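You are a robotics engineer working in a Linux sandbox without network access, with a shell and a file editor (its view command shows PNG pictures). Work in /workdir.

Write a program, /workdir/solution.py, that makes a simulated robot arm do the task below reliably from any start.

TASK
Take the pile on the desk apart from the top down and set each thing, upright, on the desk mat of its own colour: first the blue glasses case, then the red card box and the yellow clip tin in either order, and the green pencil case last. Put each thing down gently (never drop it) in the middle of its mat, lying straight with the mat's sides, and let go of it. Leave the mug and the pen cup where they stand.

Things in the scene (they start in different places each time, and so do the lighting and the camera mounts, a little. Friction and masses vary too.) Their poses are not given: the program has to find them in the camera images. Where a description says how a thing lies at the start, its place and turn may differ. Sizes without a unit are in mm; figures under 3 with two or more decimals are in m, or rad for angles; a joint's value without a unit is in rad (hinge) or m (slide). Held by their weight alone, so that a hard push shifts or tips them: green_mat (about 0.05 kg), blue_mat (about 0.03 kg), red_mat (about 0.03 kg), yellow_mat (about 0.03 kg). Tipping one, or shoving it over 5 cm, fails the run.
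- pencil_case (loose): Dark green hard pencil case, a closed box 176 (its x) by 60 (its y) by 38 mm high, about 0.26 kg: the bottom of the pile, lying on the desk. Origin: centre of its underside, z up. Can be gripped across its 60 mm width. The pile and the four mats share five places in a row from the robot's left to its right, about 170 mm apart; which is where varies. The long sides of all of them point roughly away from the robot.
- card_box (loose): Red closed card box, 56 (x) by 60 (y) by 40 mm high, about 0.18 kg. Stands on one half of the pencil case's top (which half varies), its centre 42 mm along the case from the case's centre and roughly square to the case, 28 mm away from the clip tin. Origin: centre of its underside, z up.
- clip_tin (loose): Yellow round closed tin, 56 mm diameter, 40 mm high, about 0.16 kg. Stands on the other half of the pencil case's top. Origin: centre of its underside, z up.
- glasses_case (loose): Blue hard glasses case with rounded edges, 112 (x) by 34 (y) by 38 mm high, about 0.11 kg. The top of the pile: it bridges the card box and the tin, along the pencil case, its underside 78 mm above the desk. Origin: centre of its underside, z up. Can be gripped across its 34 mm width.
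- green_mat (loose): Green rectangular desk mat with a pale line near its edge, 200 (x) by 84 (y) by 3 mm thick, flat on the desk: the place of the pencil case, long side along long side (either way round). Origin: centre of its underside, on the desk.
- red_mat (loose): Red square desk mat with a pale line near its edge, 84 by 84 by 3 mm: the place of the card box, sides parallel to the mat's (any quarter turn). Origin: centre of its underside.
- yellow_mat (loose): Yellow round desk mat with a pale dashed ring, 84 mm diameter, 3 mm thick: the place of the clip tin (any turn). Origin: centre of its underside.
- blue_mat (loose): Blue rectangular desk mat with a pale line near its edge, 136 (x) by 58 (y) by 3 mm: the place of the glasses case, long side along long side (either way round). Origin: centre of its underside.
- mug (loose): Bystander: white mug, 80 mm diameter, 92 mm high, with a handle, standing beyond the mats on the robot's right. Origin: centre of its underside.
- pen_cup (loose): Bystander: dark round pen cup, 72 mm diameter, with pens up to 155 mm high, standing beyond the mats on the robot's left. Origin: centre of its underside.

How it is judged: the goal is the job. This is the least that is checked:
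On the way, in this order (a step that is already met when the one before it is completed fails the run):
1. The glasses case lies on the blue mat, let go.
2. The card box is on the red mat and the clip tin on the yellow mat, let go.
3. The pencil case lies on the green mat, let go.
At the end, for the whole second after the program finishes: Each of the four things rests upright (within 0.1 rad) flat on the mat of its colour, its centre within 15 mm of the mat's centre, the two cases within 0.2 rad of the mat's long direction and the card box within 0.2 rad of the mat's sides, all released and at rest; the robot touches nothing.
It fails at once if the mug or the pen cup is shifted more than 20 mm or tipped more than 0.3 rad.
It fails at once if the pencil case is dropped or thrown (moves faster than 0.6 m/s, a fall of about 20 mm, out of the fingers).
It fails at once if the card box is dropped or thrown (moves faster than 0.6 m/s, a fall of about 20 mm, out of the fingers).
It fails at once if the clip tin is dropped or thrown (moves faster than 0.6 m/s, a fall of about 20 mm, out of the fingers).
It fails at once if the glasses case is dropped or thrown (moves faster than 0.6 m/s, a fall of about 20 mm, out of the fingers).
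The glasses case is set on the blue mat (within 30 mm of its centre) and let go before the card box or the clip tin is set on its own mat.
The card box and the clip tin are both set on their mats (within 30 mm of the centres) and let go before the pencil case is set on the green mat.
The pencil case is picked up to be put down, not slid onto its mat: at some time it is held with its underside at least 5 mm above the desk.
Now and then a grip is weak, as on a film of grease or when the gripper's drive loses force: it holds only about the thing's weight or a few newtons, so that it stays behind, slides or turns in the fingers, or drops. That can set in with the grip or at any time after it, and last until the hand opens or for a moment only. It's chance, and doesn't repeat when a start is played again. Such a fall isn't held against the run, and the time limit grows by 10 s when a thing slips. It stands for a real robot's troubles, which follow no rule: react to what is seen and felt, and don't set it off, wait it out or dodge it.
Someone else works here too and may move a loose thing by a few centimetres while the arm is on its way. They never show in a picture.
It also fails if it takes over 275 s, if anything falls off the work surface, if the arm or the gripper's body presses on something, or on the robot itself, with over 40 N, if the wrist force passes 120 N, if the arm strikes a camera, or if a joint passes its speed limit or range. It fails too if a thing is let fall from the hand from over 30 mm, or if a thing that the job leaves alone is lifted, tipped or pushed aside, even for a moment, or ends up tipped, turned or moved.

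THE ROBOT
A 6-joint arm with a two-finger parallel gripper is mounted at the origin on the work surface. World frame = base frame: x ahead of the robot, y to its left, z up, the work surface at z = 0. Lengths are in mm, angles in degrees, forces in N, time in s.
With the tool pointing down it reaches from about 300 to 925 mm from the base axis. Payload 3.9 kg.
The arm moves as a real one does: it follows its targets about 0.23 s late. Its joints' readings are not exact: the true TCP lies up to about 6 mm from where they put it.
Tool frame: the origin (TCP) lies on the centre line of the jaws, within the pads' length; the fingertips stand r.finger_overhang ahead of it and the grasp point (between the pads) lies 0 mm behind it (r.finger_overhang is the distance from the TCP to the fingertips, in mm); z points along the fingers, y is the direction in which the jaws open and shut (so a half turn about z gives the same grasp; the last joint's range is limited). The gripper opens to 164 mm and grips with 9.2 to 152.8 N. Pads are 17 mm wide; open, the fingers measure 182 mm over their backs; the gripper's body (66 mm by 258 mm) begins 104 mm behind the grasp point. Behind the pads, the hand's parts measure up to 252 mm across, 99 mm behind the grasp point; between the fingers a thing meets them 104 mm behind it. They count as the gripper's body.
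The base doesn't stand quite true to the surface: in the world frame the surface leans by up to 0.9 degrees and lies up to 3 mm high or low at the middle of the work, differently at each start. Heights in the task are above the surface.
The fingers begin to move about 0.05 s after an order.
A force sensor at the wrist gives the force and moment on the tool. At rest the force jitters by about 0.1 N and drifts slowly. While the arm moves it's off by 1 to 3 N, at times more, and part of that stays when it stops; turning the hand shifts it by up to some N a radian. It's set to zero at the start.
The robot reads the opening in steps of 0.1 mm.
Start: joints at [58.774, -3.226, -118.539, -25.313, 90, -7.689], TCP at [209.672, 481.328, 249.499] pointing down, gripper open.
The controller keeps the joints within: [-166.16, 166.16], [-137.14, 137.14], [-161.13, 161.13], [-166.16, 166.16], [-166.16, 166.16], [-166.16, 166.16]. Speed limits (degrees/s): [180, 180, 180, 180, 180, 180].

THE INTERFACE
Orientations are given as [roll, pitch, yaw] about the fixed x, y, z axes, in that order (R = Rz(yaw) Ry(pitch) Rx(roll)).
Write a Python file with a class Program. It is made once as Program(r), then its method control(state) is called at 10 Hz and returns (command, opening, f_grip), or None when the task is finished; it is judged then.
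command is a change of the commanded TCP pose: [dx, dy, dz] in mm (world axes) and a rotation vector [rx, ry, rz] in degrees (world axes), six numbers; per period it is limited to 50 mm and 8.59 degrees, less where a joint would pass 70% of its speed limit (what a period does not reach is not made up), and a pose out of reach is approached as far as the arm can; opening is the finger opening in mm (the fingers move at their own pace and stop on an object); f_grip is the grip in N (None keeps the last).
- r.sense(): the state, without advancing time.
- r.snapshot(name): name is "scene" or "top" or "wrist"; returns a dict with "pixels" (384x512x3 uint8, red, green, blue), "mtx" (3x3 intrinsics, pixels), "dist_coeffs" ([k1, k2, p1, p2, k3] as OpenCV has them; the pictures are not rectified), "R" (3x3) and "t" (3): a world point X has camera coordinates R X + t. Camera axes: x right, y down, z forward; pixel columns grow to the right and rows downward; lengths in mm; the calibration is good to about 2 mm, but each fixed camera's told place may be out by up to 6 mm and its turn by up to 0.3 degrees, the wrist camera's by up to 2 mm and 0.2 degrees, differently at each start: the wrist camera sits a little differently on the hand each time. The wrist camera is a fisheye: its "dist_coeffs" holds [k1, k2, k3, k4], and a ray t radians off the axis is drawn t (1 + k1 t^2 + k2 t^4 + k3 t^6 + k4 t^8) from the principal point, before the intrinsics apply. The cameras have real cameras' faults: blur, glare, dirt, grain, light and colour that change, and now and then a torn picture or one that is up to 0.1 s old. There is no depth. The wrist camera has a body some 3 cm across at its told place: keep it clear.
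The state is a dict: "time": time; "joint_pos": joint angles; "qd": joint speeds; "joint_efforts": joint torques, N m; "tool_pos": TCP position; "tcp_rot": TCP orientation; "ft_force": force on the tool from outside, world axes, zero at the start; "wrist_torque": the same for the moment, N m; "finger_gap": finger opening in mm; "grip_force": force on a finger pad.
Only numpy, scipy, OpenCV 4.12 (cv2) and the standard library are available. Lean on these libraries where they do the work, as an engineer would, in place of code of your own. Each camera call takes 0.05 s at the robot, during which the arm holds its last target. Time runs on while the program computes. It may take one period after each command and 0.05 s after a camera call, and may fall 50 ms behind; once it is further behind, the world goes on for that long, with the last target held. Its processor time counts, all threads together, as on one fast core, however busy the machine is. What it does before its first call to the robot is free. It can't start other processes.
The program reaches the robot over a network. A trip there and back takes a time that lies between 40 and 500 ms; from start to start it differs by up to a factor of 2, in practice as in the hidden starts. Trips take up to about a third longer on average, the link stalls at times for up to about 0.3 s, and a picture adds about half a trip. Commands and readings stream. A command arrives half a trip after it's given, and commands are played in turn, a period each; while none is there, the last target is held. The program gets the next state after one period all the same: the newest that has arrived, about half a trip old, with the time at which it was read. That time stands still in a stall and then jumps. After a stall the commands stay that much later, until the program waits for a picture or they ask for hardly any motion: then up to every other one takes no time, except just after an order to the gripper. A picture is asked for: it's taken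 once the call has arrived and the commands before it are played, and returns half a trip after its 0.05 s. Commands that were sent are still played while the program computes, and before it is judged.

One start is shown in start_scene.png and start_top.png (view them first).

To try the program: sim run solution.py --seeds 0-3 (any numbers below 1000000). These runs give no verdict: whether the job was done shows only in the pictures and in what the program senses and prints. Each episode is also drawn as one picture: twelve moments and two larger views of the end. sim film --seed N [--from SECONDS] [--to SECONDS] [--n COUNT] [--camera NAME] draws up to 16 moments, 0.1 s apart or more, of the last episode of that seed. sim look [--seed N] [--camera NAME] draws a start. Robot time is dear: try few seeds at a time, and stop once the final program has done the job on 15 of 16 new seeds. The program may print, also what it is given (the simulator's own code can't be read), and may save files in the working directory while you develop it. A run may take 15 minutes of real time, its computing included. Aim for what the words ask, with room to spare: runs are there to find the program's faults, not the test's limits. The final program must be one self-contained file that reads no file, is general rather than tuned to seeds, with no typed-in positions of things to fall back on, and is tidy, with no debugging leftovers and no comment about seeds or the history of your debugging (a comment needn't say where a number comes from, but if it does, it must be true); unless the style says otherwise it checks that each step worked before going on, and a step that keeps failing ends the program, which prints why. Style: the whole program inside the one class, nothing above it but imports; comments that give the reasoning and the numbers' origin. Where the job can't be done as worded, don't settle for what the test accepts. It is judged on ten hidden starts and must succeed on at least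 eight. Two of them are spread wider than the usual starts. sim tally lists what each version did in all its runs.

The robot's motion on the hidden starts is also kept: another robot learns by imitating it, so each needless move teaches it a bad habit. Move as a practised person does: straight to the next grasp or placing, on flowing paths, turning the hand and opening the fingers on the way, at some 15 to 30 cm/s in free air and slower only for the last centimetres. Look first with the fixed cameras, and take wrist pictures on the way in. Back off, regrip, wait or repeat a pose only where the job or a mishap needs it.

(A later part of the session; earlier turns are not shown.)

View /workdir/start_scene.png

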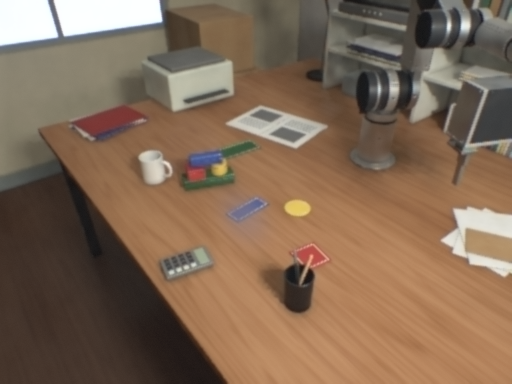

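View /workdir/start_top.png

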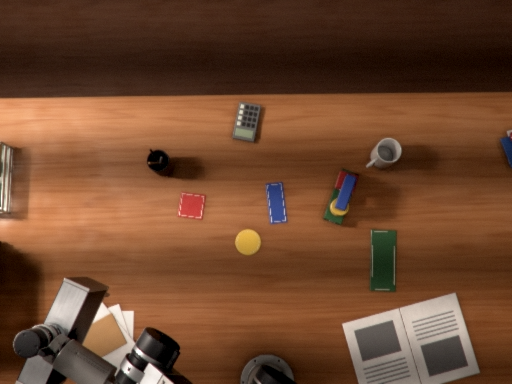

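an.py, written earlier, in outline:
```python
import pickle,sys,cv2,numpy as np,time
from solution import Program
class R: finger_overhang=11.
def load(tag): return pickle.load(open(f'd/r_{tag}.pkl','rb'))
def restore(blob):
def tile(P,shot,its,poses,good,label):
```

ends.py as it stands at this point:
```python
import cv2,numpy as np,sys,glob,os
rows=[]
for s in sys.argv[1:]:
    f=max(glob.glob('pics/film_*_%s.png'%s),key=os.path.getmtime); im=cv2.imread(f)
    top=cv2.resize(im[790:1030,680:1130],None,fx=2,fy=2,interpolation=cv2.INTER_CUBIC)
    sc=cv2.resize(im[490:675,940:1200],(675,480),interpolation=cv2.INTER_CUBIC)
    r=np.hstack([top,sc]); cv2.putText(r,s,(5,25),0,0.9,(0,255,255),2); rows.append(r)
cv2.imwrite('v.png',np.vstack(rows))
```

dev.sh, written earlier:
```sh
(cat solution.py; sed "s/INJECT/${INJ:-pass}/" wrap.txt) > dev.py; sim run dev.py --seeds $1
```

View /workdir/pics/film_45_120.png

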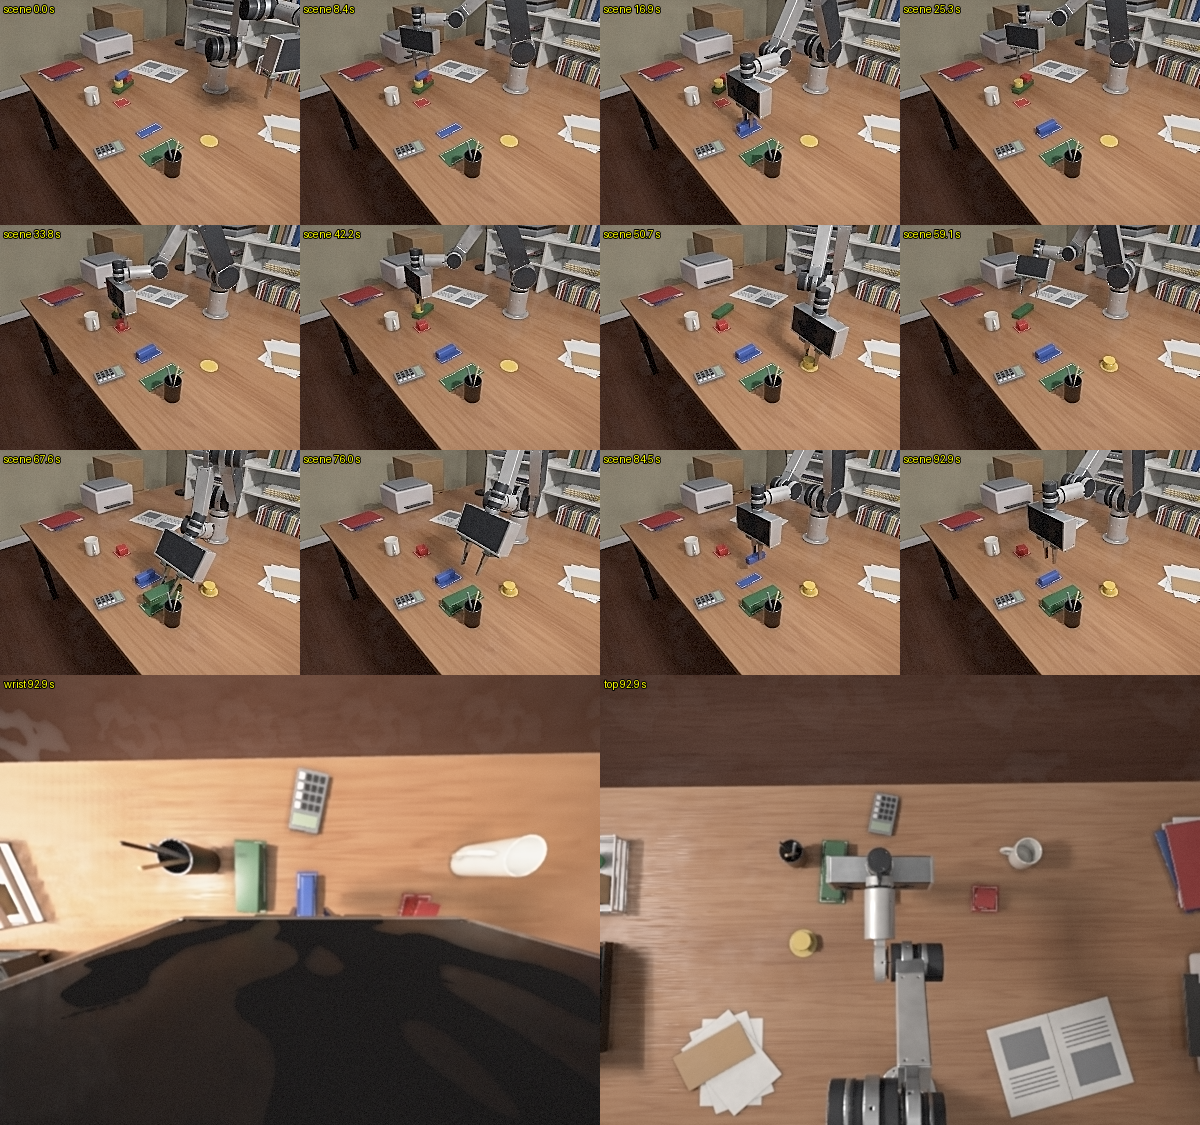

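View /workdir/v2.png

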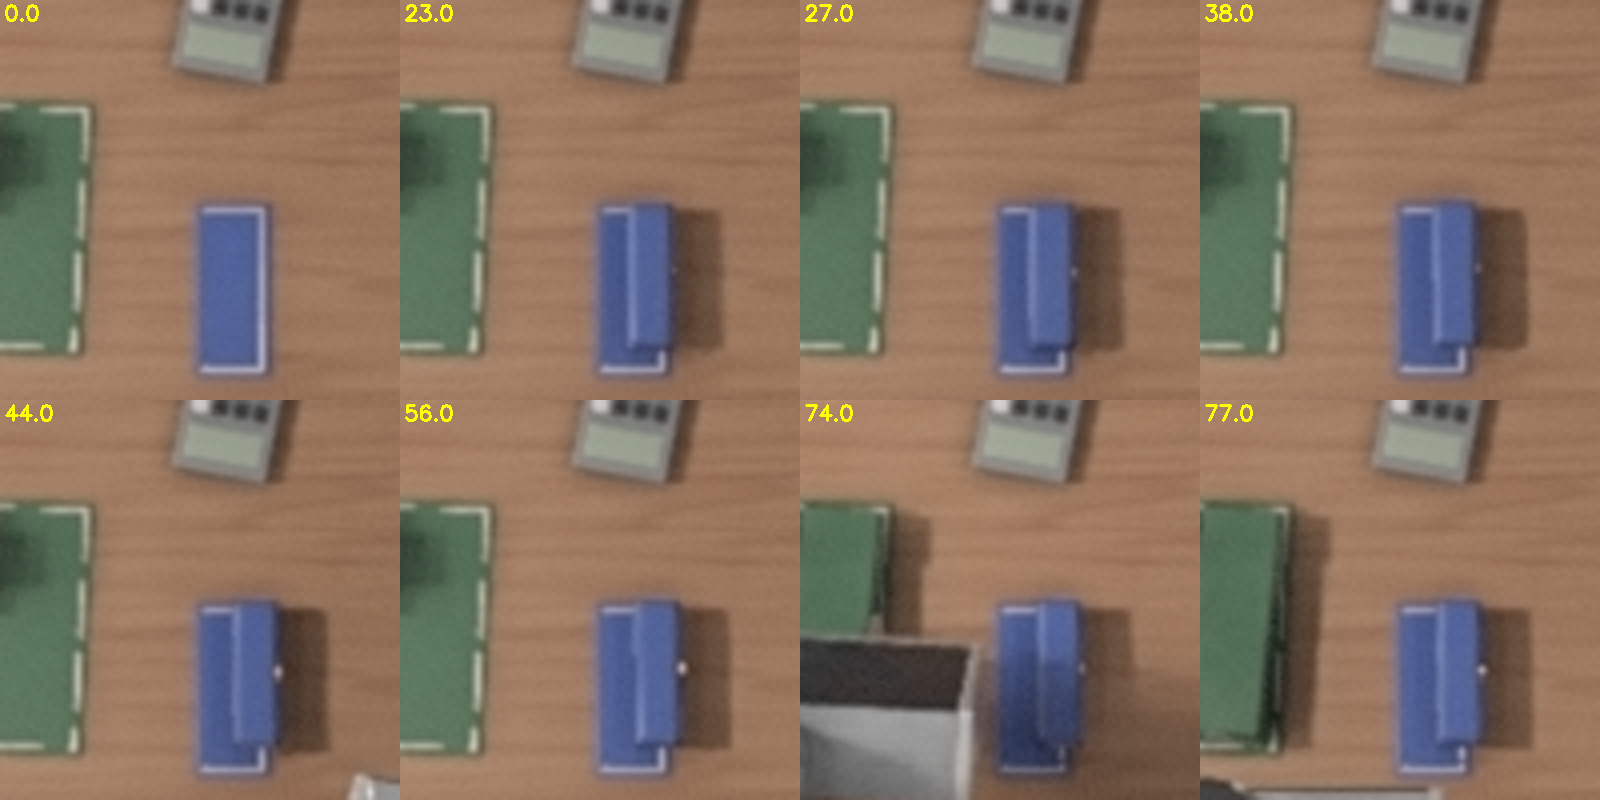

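```bash
cd /workdir && cat dev.sh; sim film --seed 120 --from 7 --to 22 --n 16 --camera wrist && cp $(ls -t pics/part_*_120.png | head -1) v3.png; bash dev.sh 120
```

View /workdir/v3.png

```text
(cat solution.py; sed "s/=INJ$/=${INJ:-None}/" wrap.txt) > dev.py; sim run dev.py --seeds $1
picture: /workdir/pics/part_193_120.png
seed 120: ran (93.02 s, 2.67 s of it while the program computed)
  peaks (forces smoothed over 0.04 s; joint_speed as a share of its limit): {'wrist_N': 25.54, 'joint_speed': 0.38}
  printed:
    74.5 s: the glasses case seems to lie 23 mm and 0 degrees off (top camera).
    The glasses case is on its mat, 4 mm and 0 degrees off (scene camera)
    The card box is on its mat, 8 mm and 7 degrees off (wrist camera)
    The clip tin is on its mat, 7 mm and 0 degrees off (scene camera)
    The pencil case is on its mat, 1 mm and 1 degrees off (scene camera)
    11599 6.4 match wrist glasses case False 0.37 3.86 [ 12.6 -17.6   0.    0.7] | 7.2 match scene glasses case True 1.00 2.56 [-1.4 -0.7  0.   1.8] | 12.9 match wrist blue mat False 0.69 0.83 [-17.6 -52.6   0.    3.3] | 13.9 match scene blue mat True 0.87 1.20 [-0.1  0.5  0.  -0. ] | 19.9 touch -4.29 | 24.1 CK wrist glas - | 25.1 CK scene glas s0.92 off 15 t0 | 25.1 match wrist card box False 0.37 1.13 [41.4 12.2  0.  -5.1] | 25.9 match scene card box True 1.00 2.70 [-3.4  2.   0.   4.1] | 30.5 match wrist red mat False 0.20 1.59 [ 49.3 -52.9   0.    4.1] | 31.3 match scene red mat True 0.84 2.07 [-1.6  0.6  0.   0. ] | 35.5 touch -0.31 | 38.3 CK wrist card - | 39.1 CK scene card s0.93 off 3 t3 | 39.1 match wrist clip tin False 0.53 0.95 [ 4.8  5.1  0.  -0. ] | 39.9 match scene clip tin True 0.94 2.45 [-2.8  6.3  0.  -0. ] | 46.2 match wrist yellow mat False 0.18 3.51 [4.2 3.7 0.  0. ] | 47.0 match scene yellow mat True 1.00 1.08 [-0.1 -0.   0.   0. ] | 51.3 touch 0.72 | 57.0 CK wrist clip s0.76 off 34 t0 | 57.9 CK scene clip s1.00 off 7 t0 | 57.9 match wrist pencil case False 0.50 5.16 [-26.8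  50.5   0.    1. ] | 58.7 match scene pencil case True 1.00 2.19 [-1.1  7.2  0.   1.9] | 58.7 grasp pencil case [ 451.7 -401.5   30.    22.9  -28. ] -15 116.00 2.76 | 65.3 match wrist green mat False 0.25 30.25 [-68.8  18.4   0.   15.1] | 66.2 match scene green mat True 0.89 0.88 [ 0.5  0.2  0.  -0. ] | 70.7 touch -0.93 | 73.1 CK wrist glas - | 73.8 CK scene glas s0.93 off 26 t0 | 74.5 CK top glas s0.93 off 23 t0 | 74.5 CK wrist card - | 74.5 CK scene card s0.91 off 7 t0 | 74.5 CK wrist clip - | 74.5 CK scene clip s1.00 off 6 t0 | 74.5 CK wrist penc - | 74.5 CK scene penc s0.89 off 1 t1 | 77.3 CK wrist glas - | 78.0 CK scene glas s0.92 off 24 t1 | 83.3 match wrist blue mat False 0.41 1.09 [ 9.4  4.5  0.  -0.2] | 84.2 match scene blue mat True 0.88 1.20 [ 0.8  0.1  0.  -0. ] | 88.0 touch 0.44 | 90.4 CK wrist glas - | 91.2 CK scene glas s0.87 off 4 t0 | 91.2 CK wrist card s0.97 off 8 t7 | 91.2 CK wrist clip - | 91.2 CK scene clip s1.00 off 7 t0 | 91.2 CK wrist penc - | 91.2 CK scene penc s0.90 off 0 t2
    ties [[-5.0, 14.0]]
seed 120 drawn, picture: /workdir/pics/film_46_120.png
1 run
```

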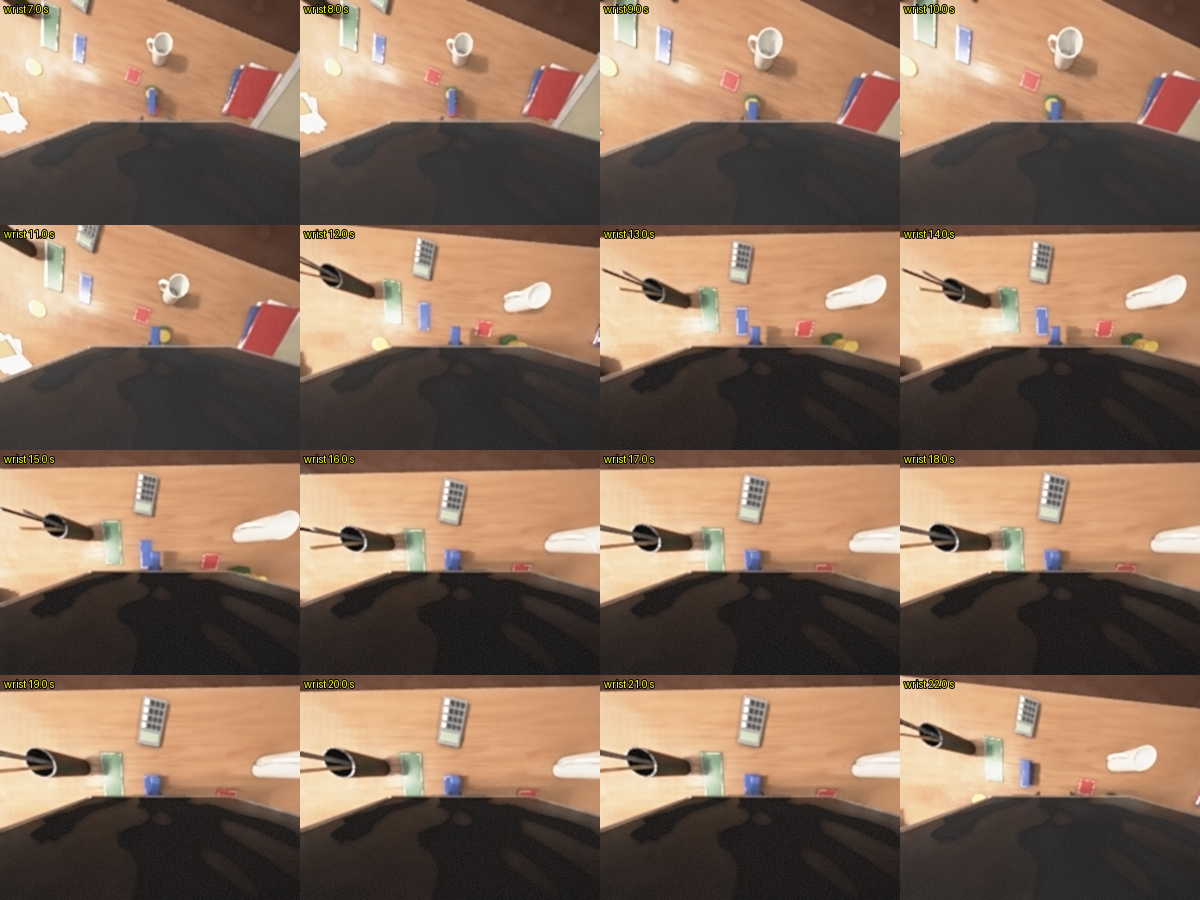

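```bash
cd /workdir && cat > t26.py <<'EOF'
from an import *
o=load(sys.argv[1]); T=[]
for s in o['shots']:
    if s['shot']['camera']=='wrist':
        im=s['shot']['pixels'][:230].copy(); cv2.putText(im,'%.1f'%s['state']['time'],(4,20),0,.7,(0,0,255),2); T.append(im)
sheet(T,3)
EOF
python3 t26.py 11599
```

View /workdir/v.png

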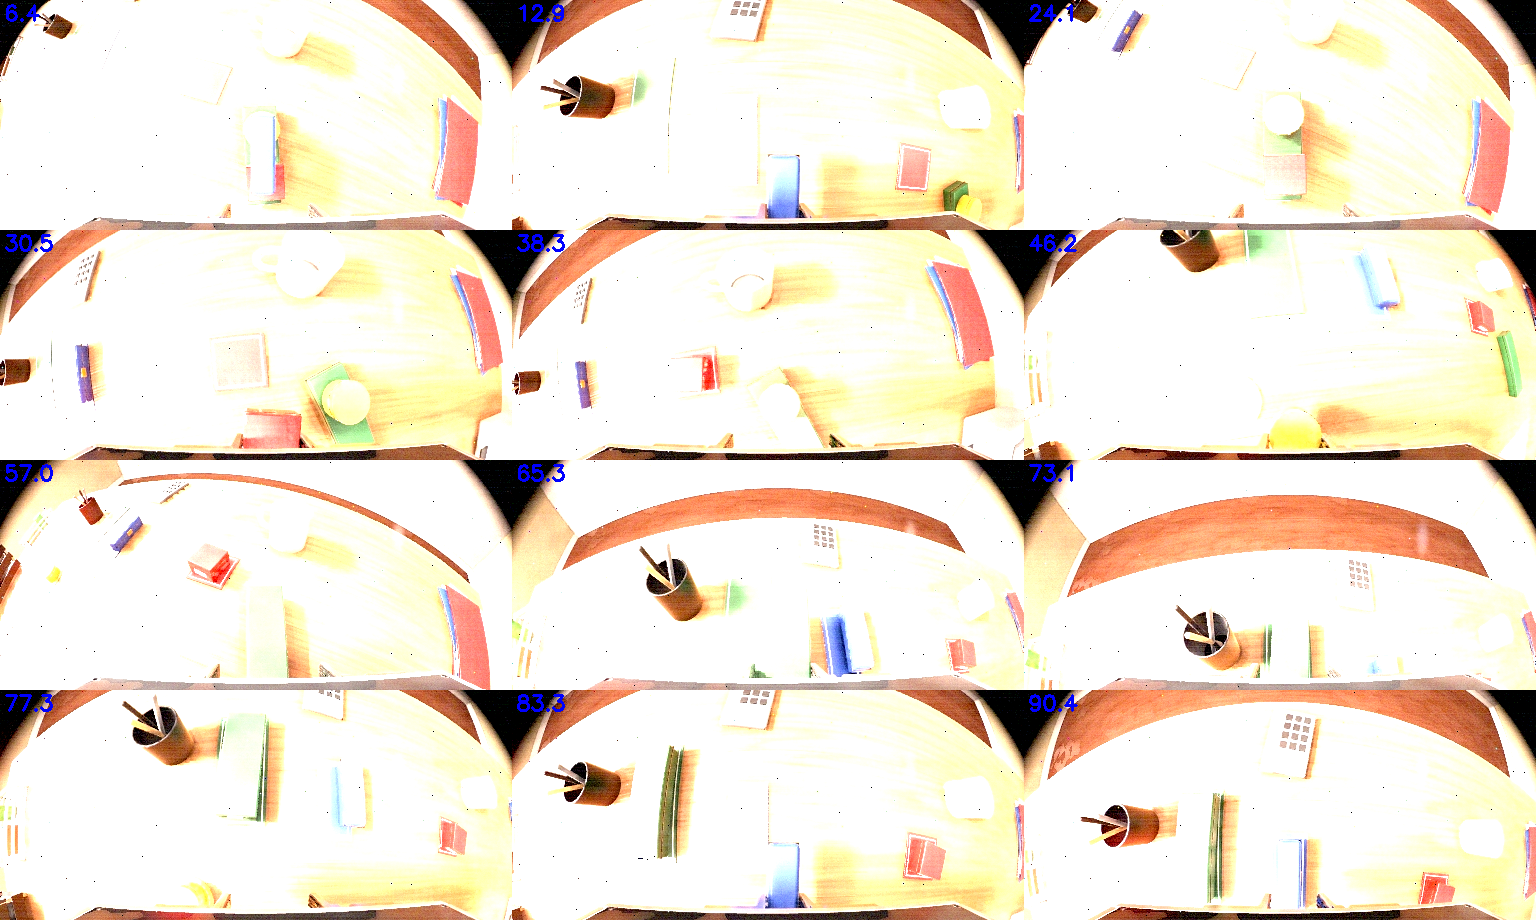

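```bash
cd /workdir && cat > t27.py <<'EOF'
from an import *
o=load(sys.argv[1]); T=[]; done=set()
for c in o['calls']:
    sh=o['shots'][c[1]]['shot']
    if sh['camera']!='wrist' or c[1] in done: continue
    done.add(c[1]); P=restore(c[-1])
    if P.state['time']>float(sys.argv[2]): break
    for it in P.mats+[P.items['pen cup']]:
        m=P.match(sh,it,30); d=np.linalg.norm(it.pose[:2]-P.hand[:2])
        print('%.1f'%P.state['time'],it.name,'d %.0f'%d,m.good,'s%.2f sp%.1f'%(m.support,m.spread),(m.pose-it.pose)[:2])
        T.append(tile(P,sh,[it],[m.pose],m.good,'%.1f %s %.2f'%(P.state['time'],it.name,m.support)))
sheet(T,5)
EOF
python3 t27.py 11599 14
```

View /workdir/v.png

```text
6.4 blue mat d 519 False s0.00 spinf [32.5 29.3]
6.4 red mat d 231 False s0.35 sp6.4 [ 8.5 38.1]
6.4 yellow mat d 727 False s0.00 spinf [-13.7 -57.7]
6.4 green mat d 681 False s0.00 spinf [ 25.  -29.8]
6.4 pen cup d 797 False s0.00 spinf [26.1  8.9]
12.9 blue mat d 92 False s0.55 sp1.2 [ 3.3 18.2]
12.9 red mat d 270 False s0.16 sp5.4 [-10.5 -21.6]
12.9 yellow mat d 304 False s0.00 spinf [-10.8  12.5]
12.9 green mat d 238 False s0.00 spinf [-20.1  22.9]
12.9 pen cup d 354 False s0.15 sp5.8 [ 29.5 -20.1]
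```

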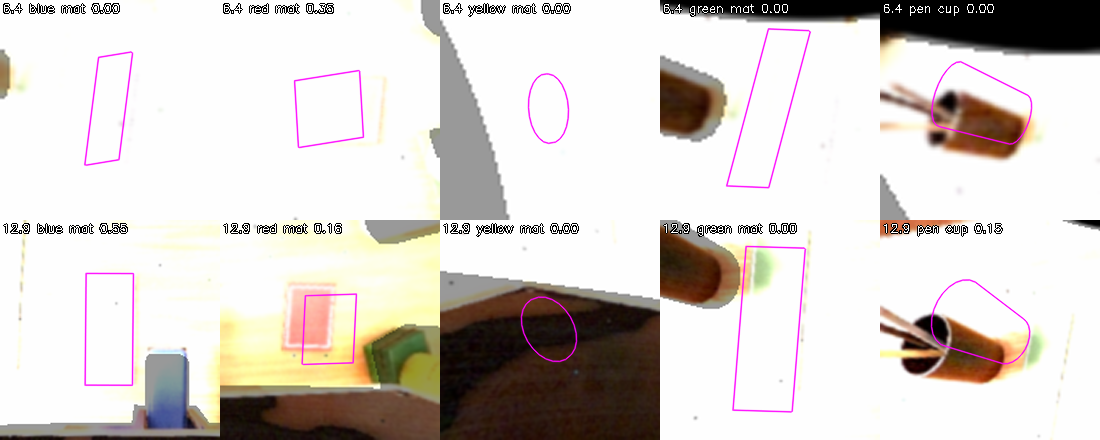

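```bash
cd /workdir && cat > t28.py <<'EOF'
from an import *
o=load('11599'); T=[]
c=[c for c in o['calls'] if c[2]=='blue mat'][0]; P=restore(c[-1]); sh=o['shots'][c[1]]['shot']
it=P.items['red mat']; sc,pose=P.sight(sh,it,30,14); m=P.fit(sh,[it],[pose]); print(sc,pose-it.pose,m.poses[0]-it.pose,m.support,m.spread,m.margin)
T.append(tile(P,sh,[it],[m.poses[0]],True,''))
v=P.plan_view(sh,m.poses[0],(135,135),1); cm=np.clip(P.colour_map(v,'red'),0,1)*255; T.append(np.repeat(cv2.resize(cm.astype(np.uint8),(220,220)).T[::-1,::-1,None],3,2))
# the held case in the scene picture of the same moment
c=[c for c in o['calls'] if c[2]=='blue mat' and o['shots'][c[1]]['shot']['camera']=='scene'][1]; P=restore(c[-1]); sh=o['shots'][c[1]]['shot']
th=P.hold.thing; th.pose=P.held_pose(P.hand); P.hold=None
m=P.match(sh,th,30); print(P.state['time'],m.good,m.support,m.spread,th.pose-m.pose); T.append(tile(P,sh,[th],[m.pose],m.good,''))
sheet(T,3); cv2.imwrite('v.png',cv2.resize(cv2.imread('v.png'),None,fx=2,fy=2))
EOF
python3 t28.py
```

View /workdir/v.png

```text
0.6925950050354004 [1.4 6.  0.  0. ] [5.1 6.5 0.  0. ] 0.8823529411764706 1.9257418162418816 -0.8780024127276851
13.8917 True 1.0 2.30178555442214 [ 3.1 19.1  0.  -3.2]
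```

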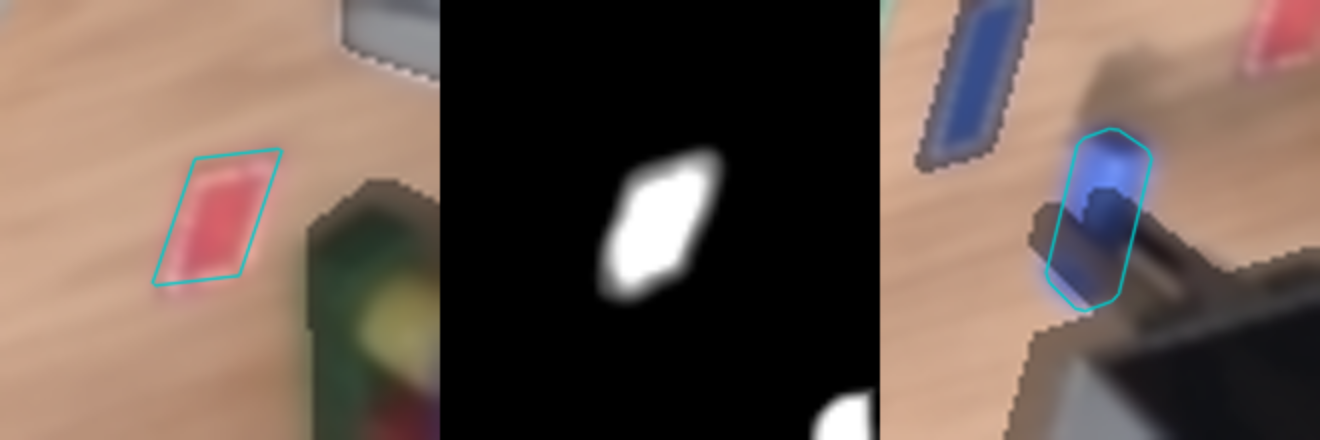

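```bash
cd /workdir && cat > t29.py <<'EOF'
from an import *
import glob
T=[]
for f in sorted(glob.glob('d/r_*')):
    o=load(f[4:-4]); E=restore(o['end']); seen=set(); out=[]
    for c in o['calls']:
        sh=o['shots'][c[1]]['shot']
        if sh['camera']!='scene' or c[1] in seen: continue
        P=restore(c[-1])
        if not P.hold: continue
        seen.add(c[1]); th=P.hold.thing; th.pose=P.held_pose(P.hand); P.hold=None
        m=P.match(sh,th,30,0); sft=P.blend(P.top_ties,th.pose,8)
        out.append('%s %s s%.2f sp%.1f %s'%(th.name[:2],m.good,m.support,m.spread,(th.pose-m.pose)[:2]+sft))
    print(f[4:-4],'ties',np.round([t[1] for t in E.top_ties]).tolist(),'\n     ',' | '.join(out))
EOF
python3 t29.py
```

```text
11399 ties [[2.0, 6.0], [12.0, 15.0], [-0.0, 7.0], [-0.0, 8.0]] 
      cl True s0.75 sp2.9 [8.7 0.3] | cl True s0.74 sp3.5 [8.8 0.5]
11599 ties [[-5.0, 14.0]] 
      gl True s1.00 sp2.4 [ 3.  19.3] | ca False s0.94 sp5.8 [1.8 7.9] | cl True s1.00 sp2.1 [-13.3   9.5] | pe True s0.80 sp1.3 [ 1.6 14.7] | gl True s0.96 sp2.3 [-4.3 13.7]
11644 ties [[-1.0, 1.0], [-2.0, 2.0], [-5.0, 3.0], [4.0, -2.0], [4.0, -1.0]] 
      
14234 ties [[-0.0, 9.0]] 
      gl True s1.00 sp2.3 [-0.5 -3.8] | ca True s0.68 sp2.4 [ 5.2 -6.4] | cl False s0.56 sp7.3 [11.2 -9.1] | pe True s0.96 sp1.9 [4.2 4.1]
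1496 ties [[4.0, 7.0], [3.0, 8.0], [5.0, 8.0], [1.0, 10.0]] 
      cl True s0.95 sp3.0 [10.7  3.2]
16910 ties [[2.0, 8.0], [4.0, 6.0], [3.0, 2.0], [-1.0, 8.0], [1.0, 7.0]] 
      
2090 ties [[-10.0, 2.0], [-10.0, 8.0], [-6.0, -1.0], [-6.0, 3.0]] 
      cl True s1.00 sp2.1 [-11.2  -3.2]
21558 ties [[-0.0, 9.0], [-1.0, 11.0], [-8.0, 28.0], [4.0, 9.0], [3.0, 11.0]] 
      
21871 ties [[9.0, 1.0], [4.0, 3.0], [6.0, 2.0], [3.0, 5.0], [-1.0, 4.0]] 
      
22476 ties [[1.0, 4.0], [5.0, 7.0], [6.0, 6.0], [11.0, 2.0], [11.0, 5.0]] 
      
29064 ties [[-1.0, -0.0], [-19.0, -28.0], [-9.0, 5.0], [-5.0, 2.0], [-7.0, 1.0]] 
      
32502 ties [[-6.0, 1.0], [-6.0, 3.0], [-5.0, -6.0], [-1.0, -2.0], [-8.0, 4.0]] 
      
35155 ties [[7.0, 7.0], [8.0, 11.0], [11.0, 4.0], [8.0, 2.0], [9.0, 5.0]] 
      
38159 ties [[6.0, -5.0], [9.0, -9.0], [10.0, -3.0], [8.0, -8.0], [3.0, -2.0]] 
      
6072 ties [[-3.0, 5.0], [2.0, 6.0], [8.0, 1.0], [4.0, 5.0]] 
      cl True s0.88 sp1.5 [-11.3   0.6]
924 ties [[1.0, -0.0], [4.0, 3.0], [11.0, 3.0], [1.0, 0.0]] 
      pe True s0.97 sp2.1 [5.2 1.2]
```

```bash
cd /workdir && md5sum solution.py && sim run solution.py --seeds 124-127 && python3 ends.py 124 125 126 127
```

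View /workdir/v.png

```text
553aefbfbabd01b8b7b5b87a9f657e09  solution.py
seed 124: ran (65.8 s, 1.07 s of it while the program computed)
  peaks (forces smoothed over 0.04 s; joint_speed as a share of its limit): {'wrist_N': 29.23, 'joint_speed': 0.39}
  printed:
    46.0 s: the pencil case slipped out of the fingers.
    The glasses case is on its mat, 2 mm and 1 degrees off (wrist camera)
    The card box is on its mat, 3 mm and 4 degrees off (top camera)
    The clip tin is on its mat, 9 mm and 0 degrees off (wrist camera)
    The pencil case is on its mat, 1 mm and 0 degrees off (wrist camera)
seed 125: ran (58.5 s, 0.72 s of it while the program computed)
  peaks (forces smoothed over 0.04 s; joint_speed as a share of its limit): {'wrist_N': 28.31, 'joint_speed': 0.29}; upsets: ['blue_mat was moved 32 mm at 9.4 s']
  printed:
    The glasses case is on its mat, 3 mm and 1 degrees off (wrist camera)
    The card box is on its mat, 8 mm and 0 degrees off (scene camera)
    The clip tin is on its mat, 1 mm and 0 degrees off (wrist camera)
    The pencil case is on its mat, 1 mm and 0 degrees off (wrist camera)
seed 126: ran (67.3 s, 1.42 s of it while the program computed)
  peaks (forces smoothed over 0.04 s; joint_speed as a share of its limit): {'wrist_N': 23.42, 'joint_speed': 0.26}; upsets: ['blue_mat was moved 18 mm at 9.5 s']
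  printed:
    35.1 s: the clip tin isn't where it was.
    The glasses case is on its mat, 4 mm and 0 degrees off (scene camera)
    The card box is on its mat, 1 mm and 0 degrees off (scene camera)
    The clip tin is on its mat, 4 mm and 0 degrees off (scene camera)
    The pencil case is on its mat, 1 mm and 0 degrees off (wrist camera)
seed 127: ran (54.41 s, 0.61 s of it while the program computed)
  peaks (forces smoothed over 0.04 s; joint_speed as a share of its limit): {'wrist_N': 23.4, 'joint_speed': 0.25}
  printed:
    19.2 s: the card box is being let go by a weakening grip.
    20.8 s: the card box is being let go by a weakening grip.
    The glasses case is on its mat, 0 mm and 2 degrees off (wrist camera)
    The card box is on its mat, 3 mm and 0 degrees off (wrist camera)
    The clip tin is on its mat, 7 mm and 0 degrees off (wrist camera)
    The pencil case is on its mat, 1 mm and 0 degrees off (wrist camera)
seed 124 drawn, picture: /workdir/pics/film_50_124.png
seed 125 drawn, picture: /workdir/pics/film_50_125.png
seed 126 drawn, picture: /workdir/pics/film_50_126.png
seed 127 drawn, picture: /workdir/pics/film_50_127.png
4 run
```

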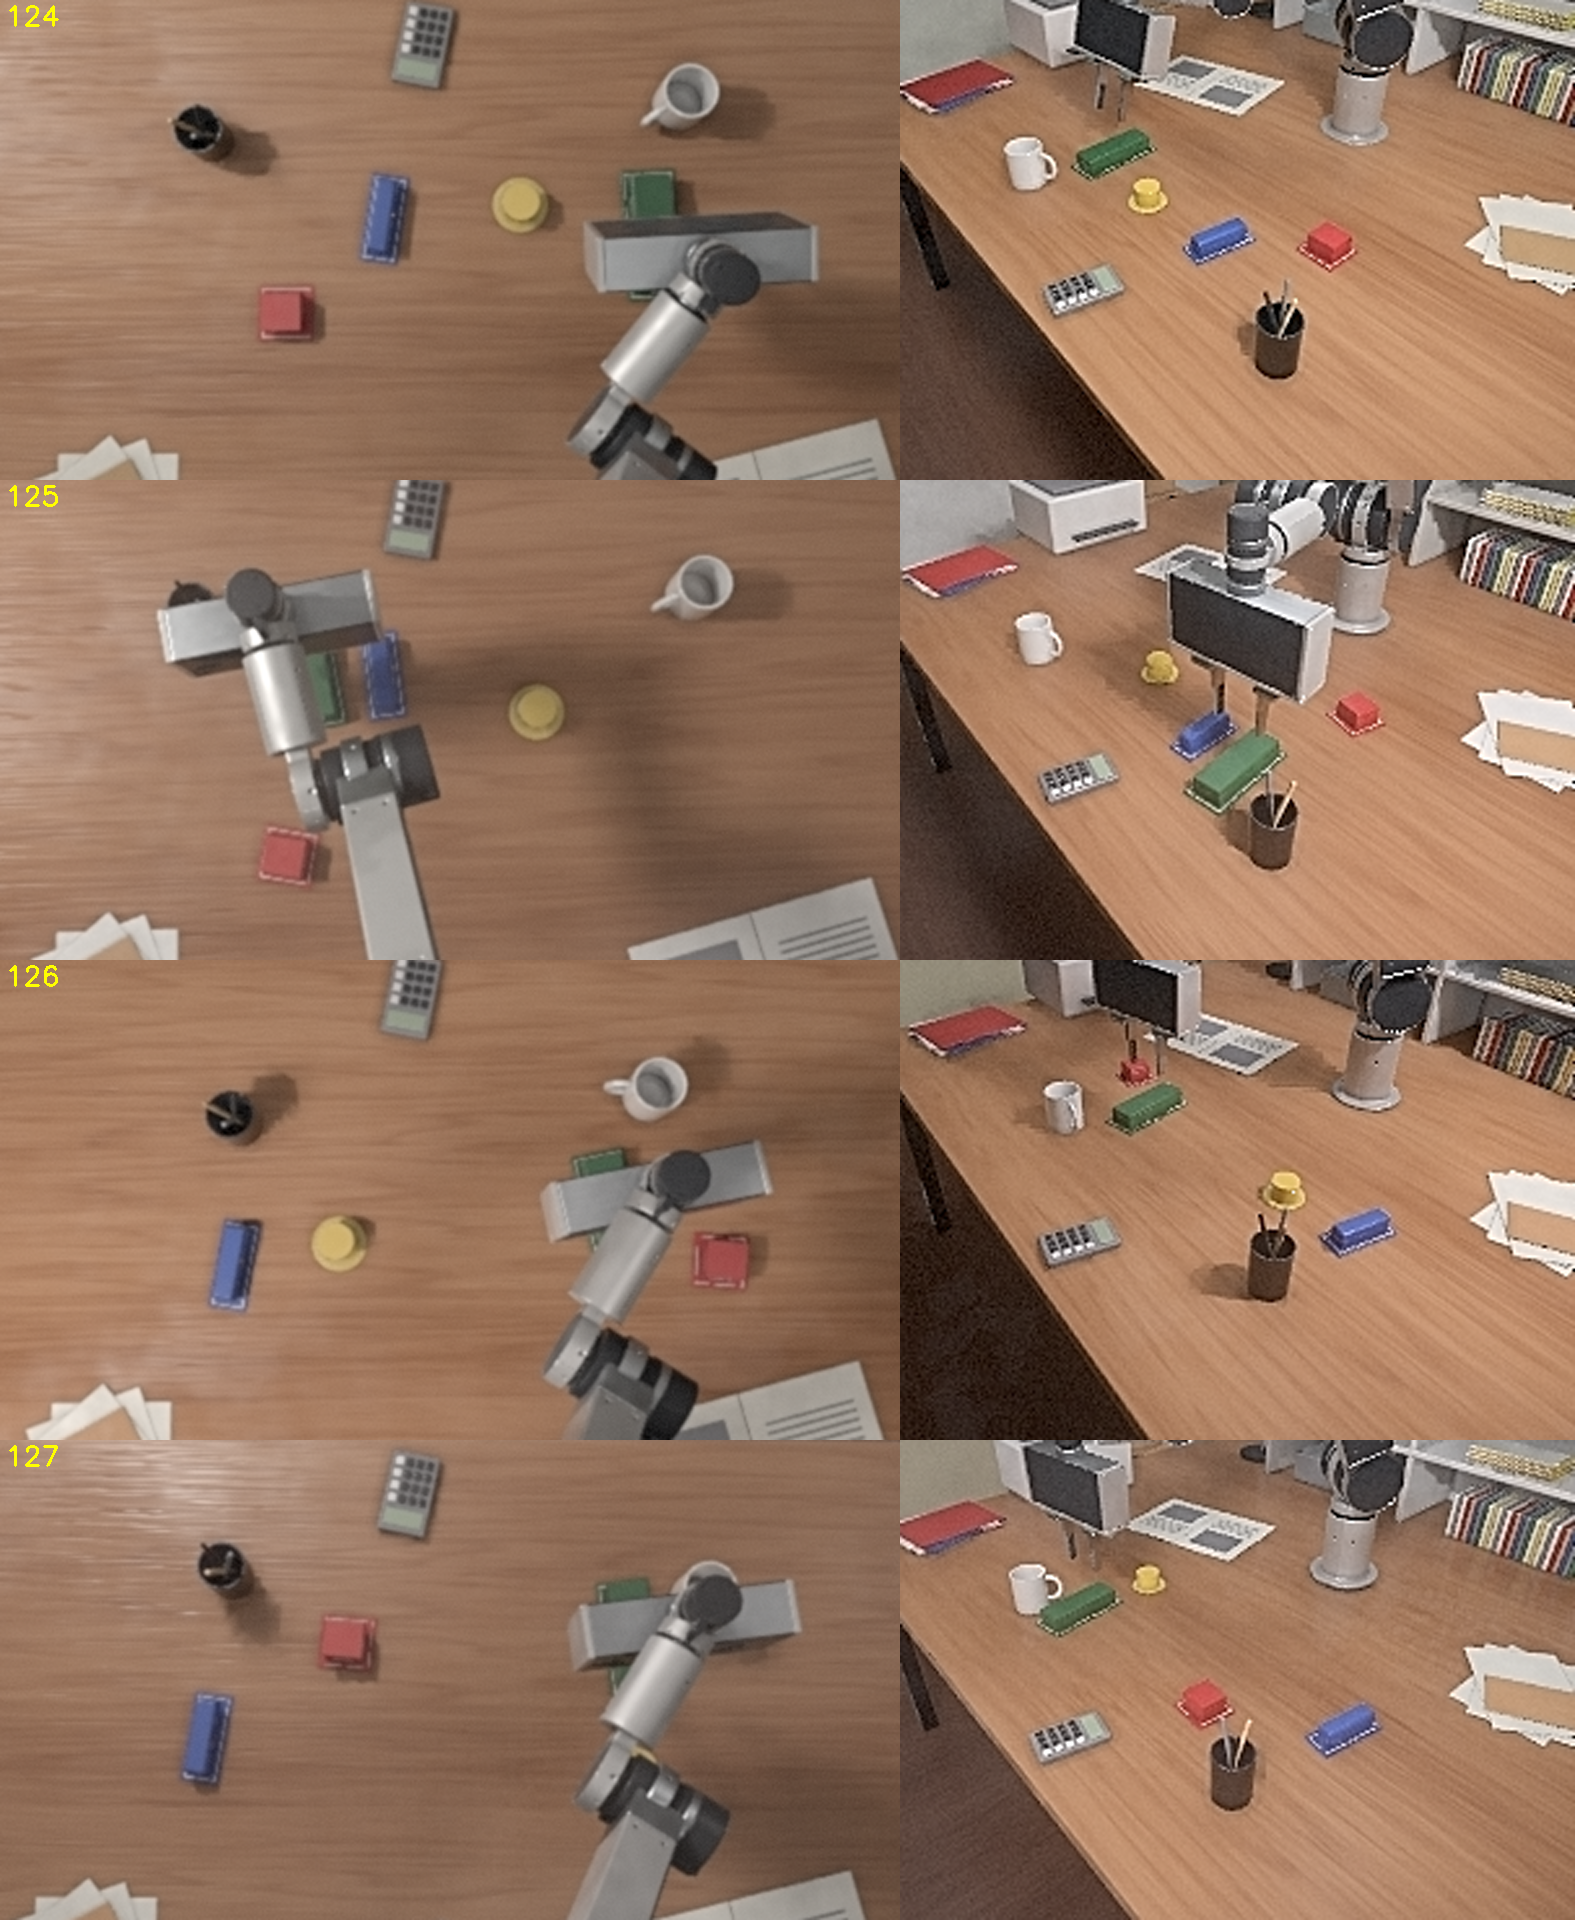

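```bash
cd /workdir && sim film --seed 124 --from 43.5 --to 55.5 --n 16 --camera scene && cp $(ls -t pics/part_*_124.png | head -1) v2.png; sim film --seed 126 --from 32 --to 44 --n 16 --camera scene && cp $(ls -t pics/part_*_126.png | head -1) v3.png
python3 - <<'EOF'
import cv2,numpy as np,glob
T=[]
for s in range(112,128):
    f=sorted(glob.glob('pics/film_*_%d.png'%s))[0]; im=cv2.imread(f)
    a=im[70:195,65:215]; b=im[520:645,965:1115]
    d=np.clip(3*cv2.GaussianBlur(cv2.absdiff(a,b),(0,0),.6).astype(int),0,255).astype(np.uint8)
    t=cv2.resize(np.hstack([a,d]),None,fx=1.33,fy=1.33,interpolation=cv2.INTER_CUBIC); cv2.putText(t,str(s),(2,14),0,.5,(0,255,255),1); T.append(t)
cv2.imwrite('v.png',cv2.resize(np.vstack([np.hstack(T[i:i+4]) for i in range(0,16,4)]),None,fx=1.2,fy=1.2))
EOF
sim tally
```

View /workdir/v2.png

View /workdir/v3.png

View /workdir/v.png

```text
picture: /workdir/pics/part_194_124.png
picture: /workdir/pics/part_195_126.png
version 1, probe.py: 2 runs, on seeds 0-1; peak wrist force 0 N, highest fall 0 mm
version 2, probe2.py: 3 runs, on seeds 0,2-3; peak wrist force 53 N, highest fall 0 mm
version 3, dev.py: 2 runs, on seeds 0-1; peak wrist force 41 N, highest fall 0 mm
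version 4, dev.py: 4 runs, on seeds 1-4; peak wrist force 25 N, highest fall 14 mm
version 5, dev.py: 6 runs, on seeds 5-10; peak wrist force 40 N, highest fall 0 mm
version 6, dev.py: 2 runs, on seeds 11-12; peak wrist force 80 N, highest fall 65 mm
version 7, dev.py: 2 runs, on seeds 13-14; peak wrist force 22 N, highest fall 0 mm
version 8, solution.py: 4 runs, on seeds 100-103; peak wrist force 30 N, highest fall 0 mm
version 9, solution.py: 8 runs, on seeds 104-111; peak wrist force 44 N, highest fall 0 mm
version 10, solution.py as it stands: 16 runs, on seeds 112-127; peak wrist force 40 N, highest fall 0 mm
version 11, dev.py: 1 runs, on seeds 120; peak wrist force 26 N, highest fall 0 mm
```

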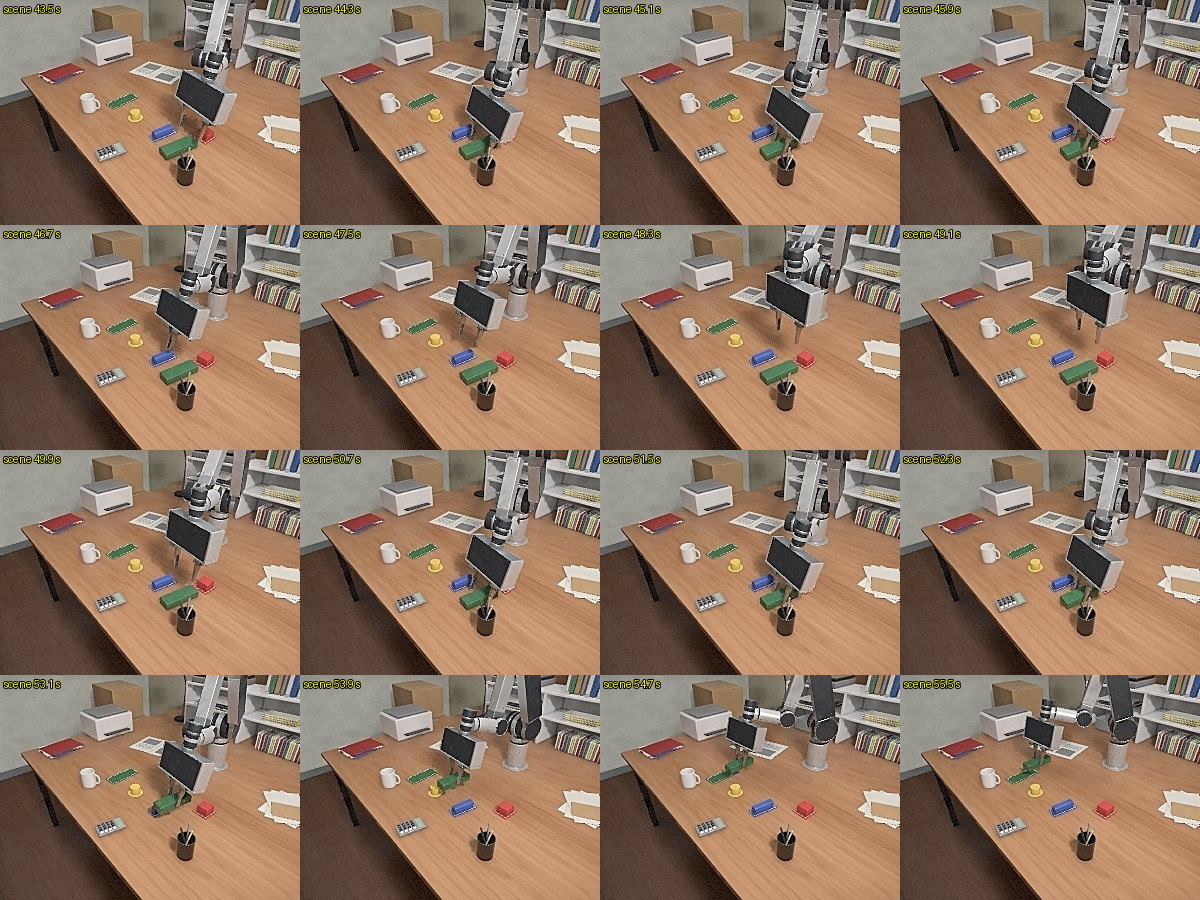

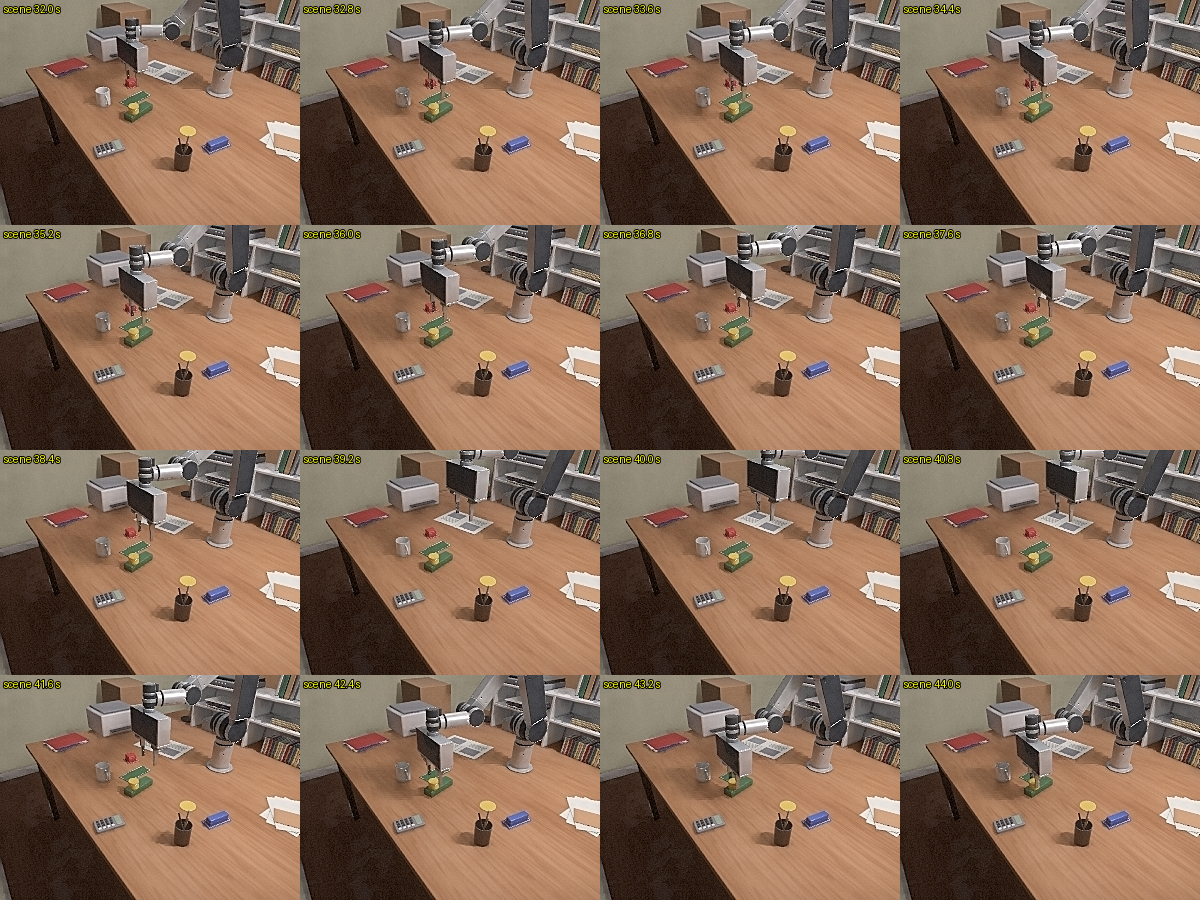

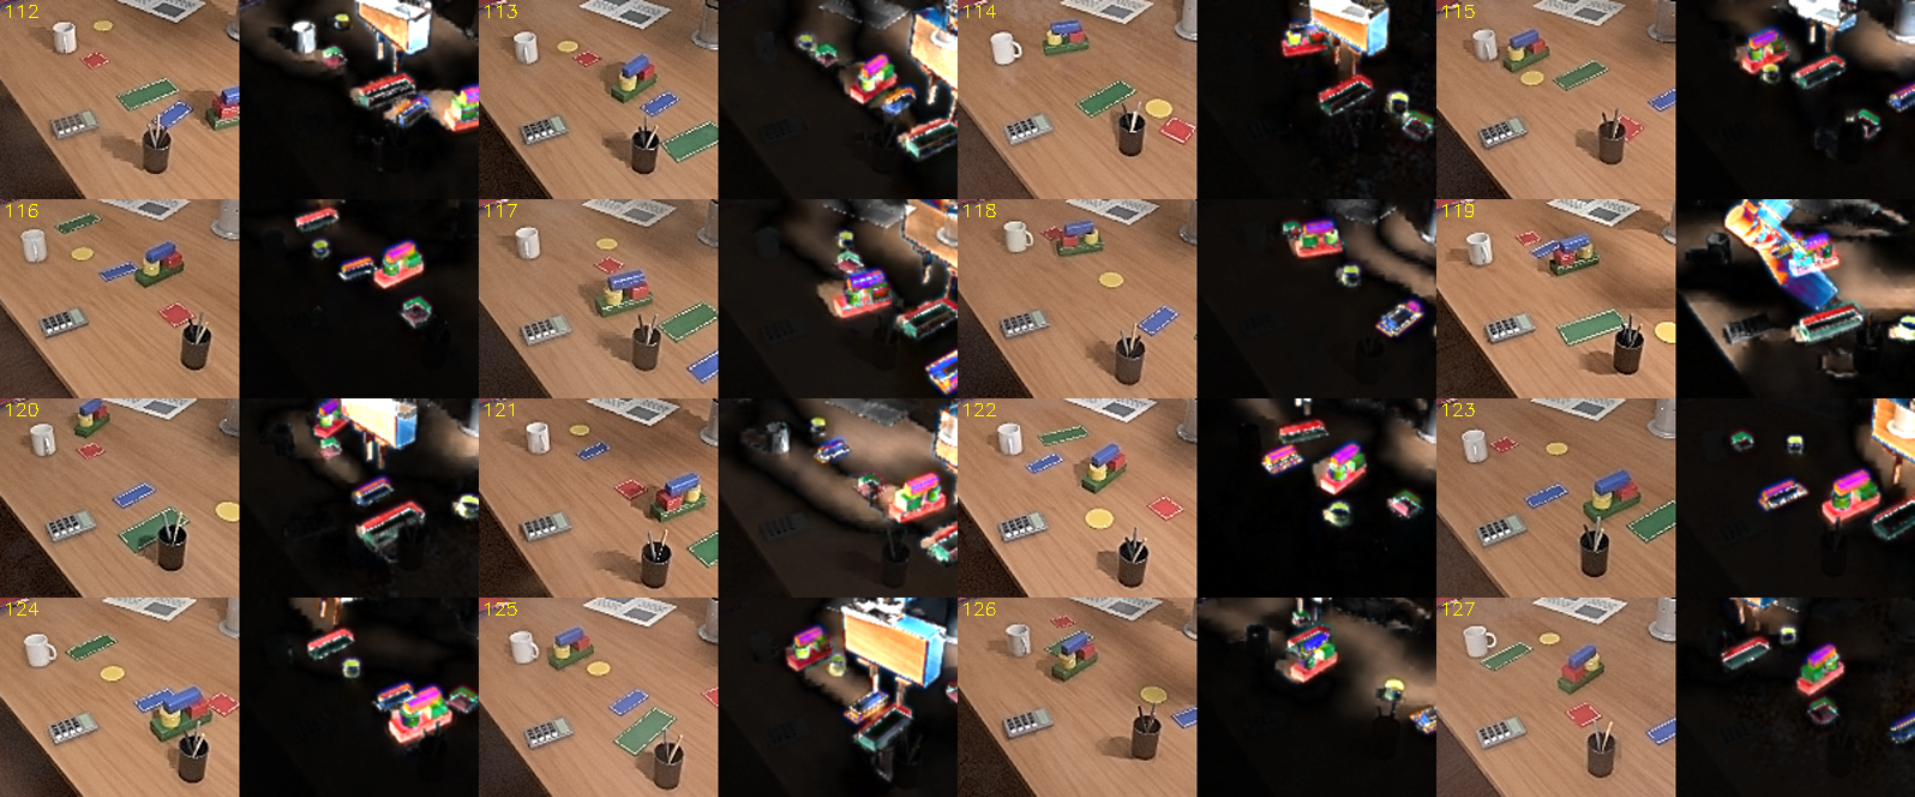

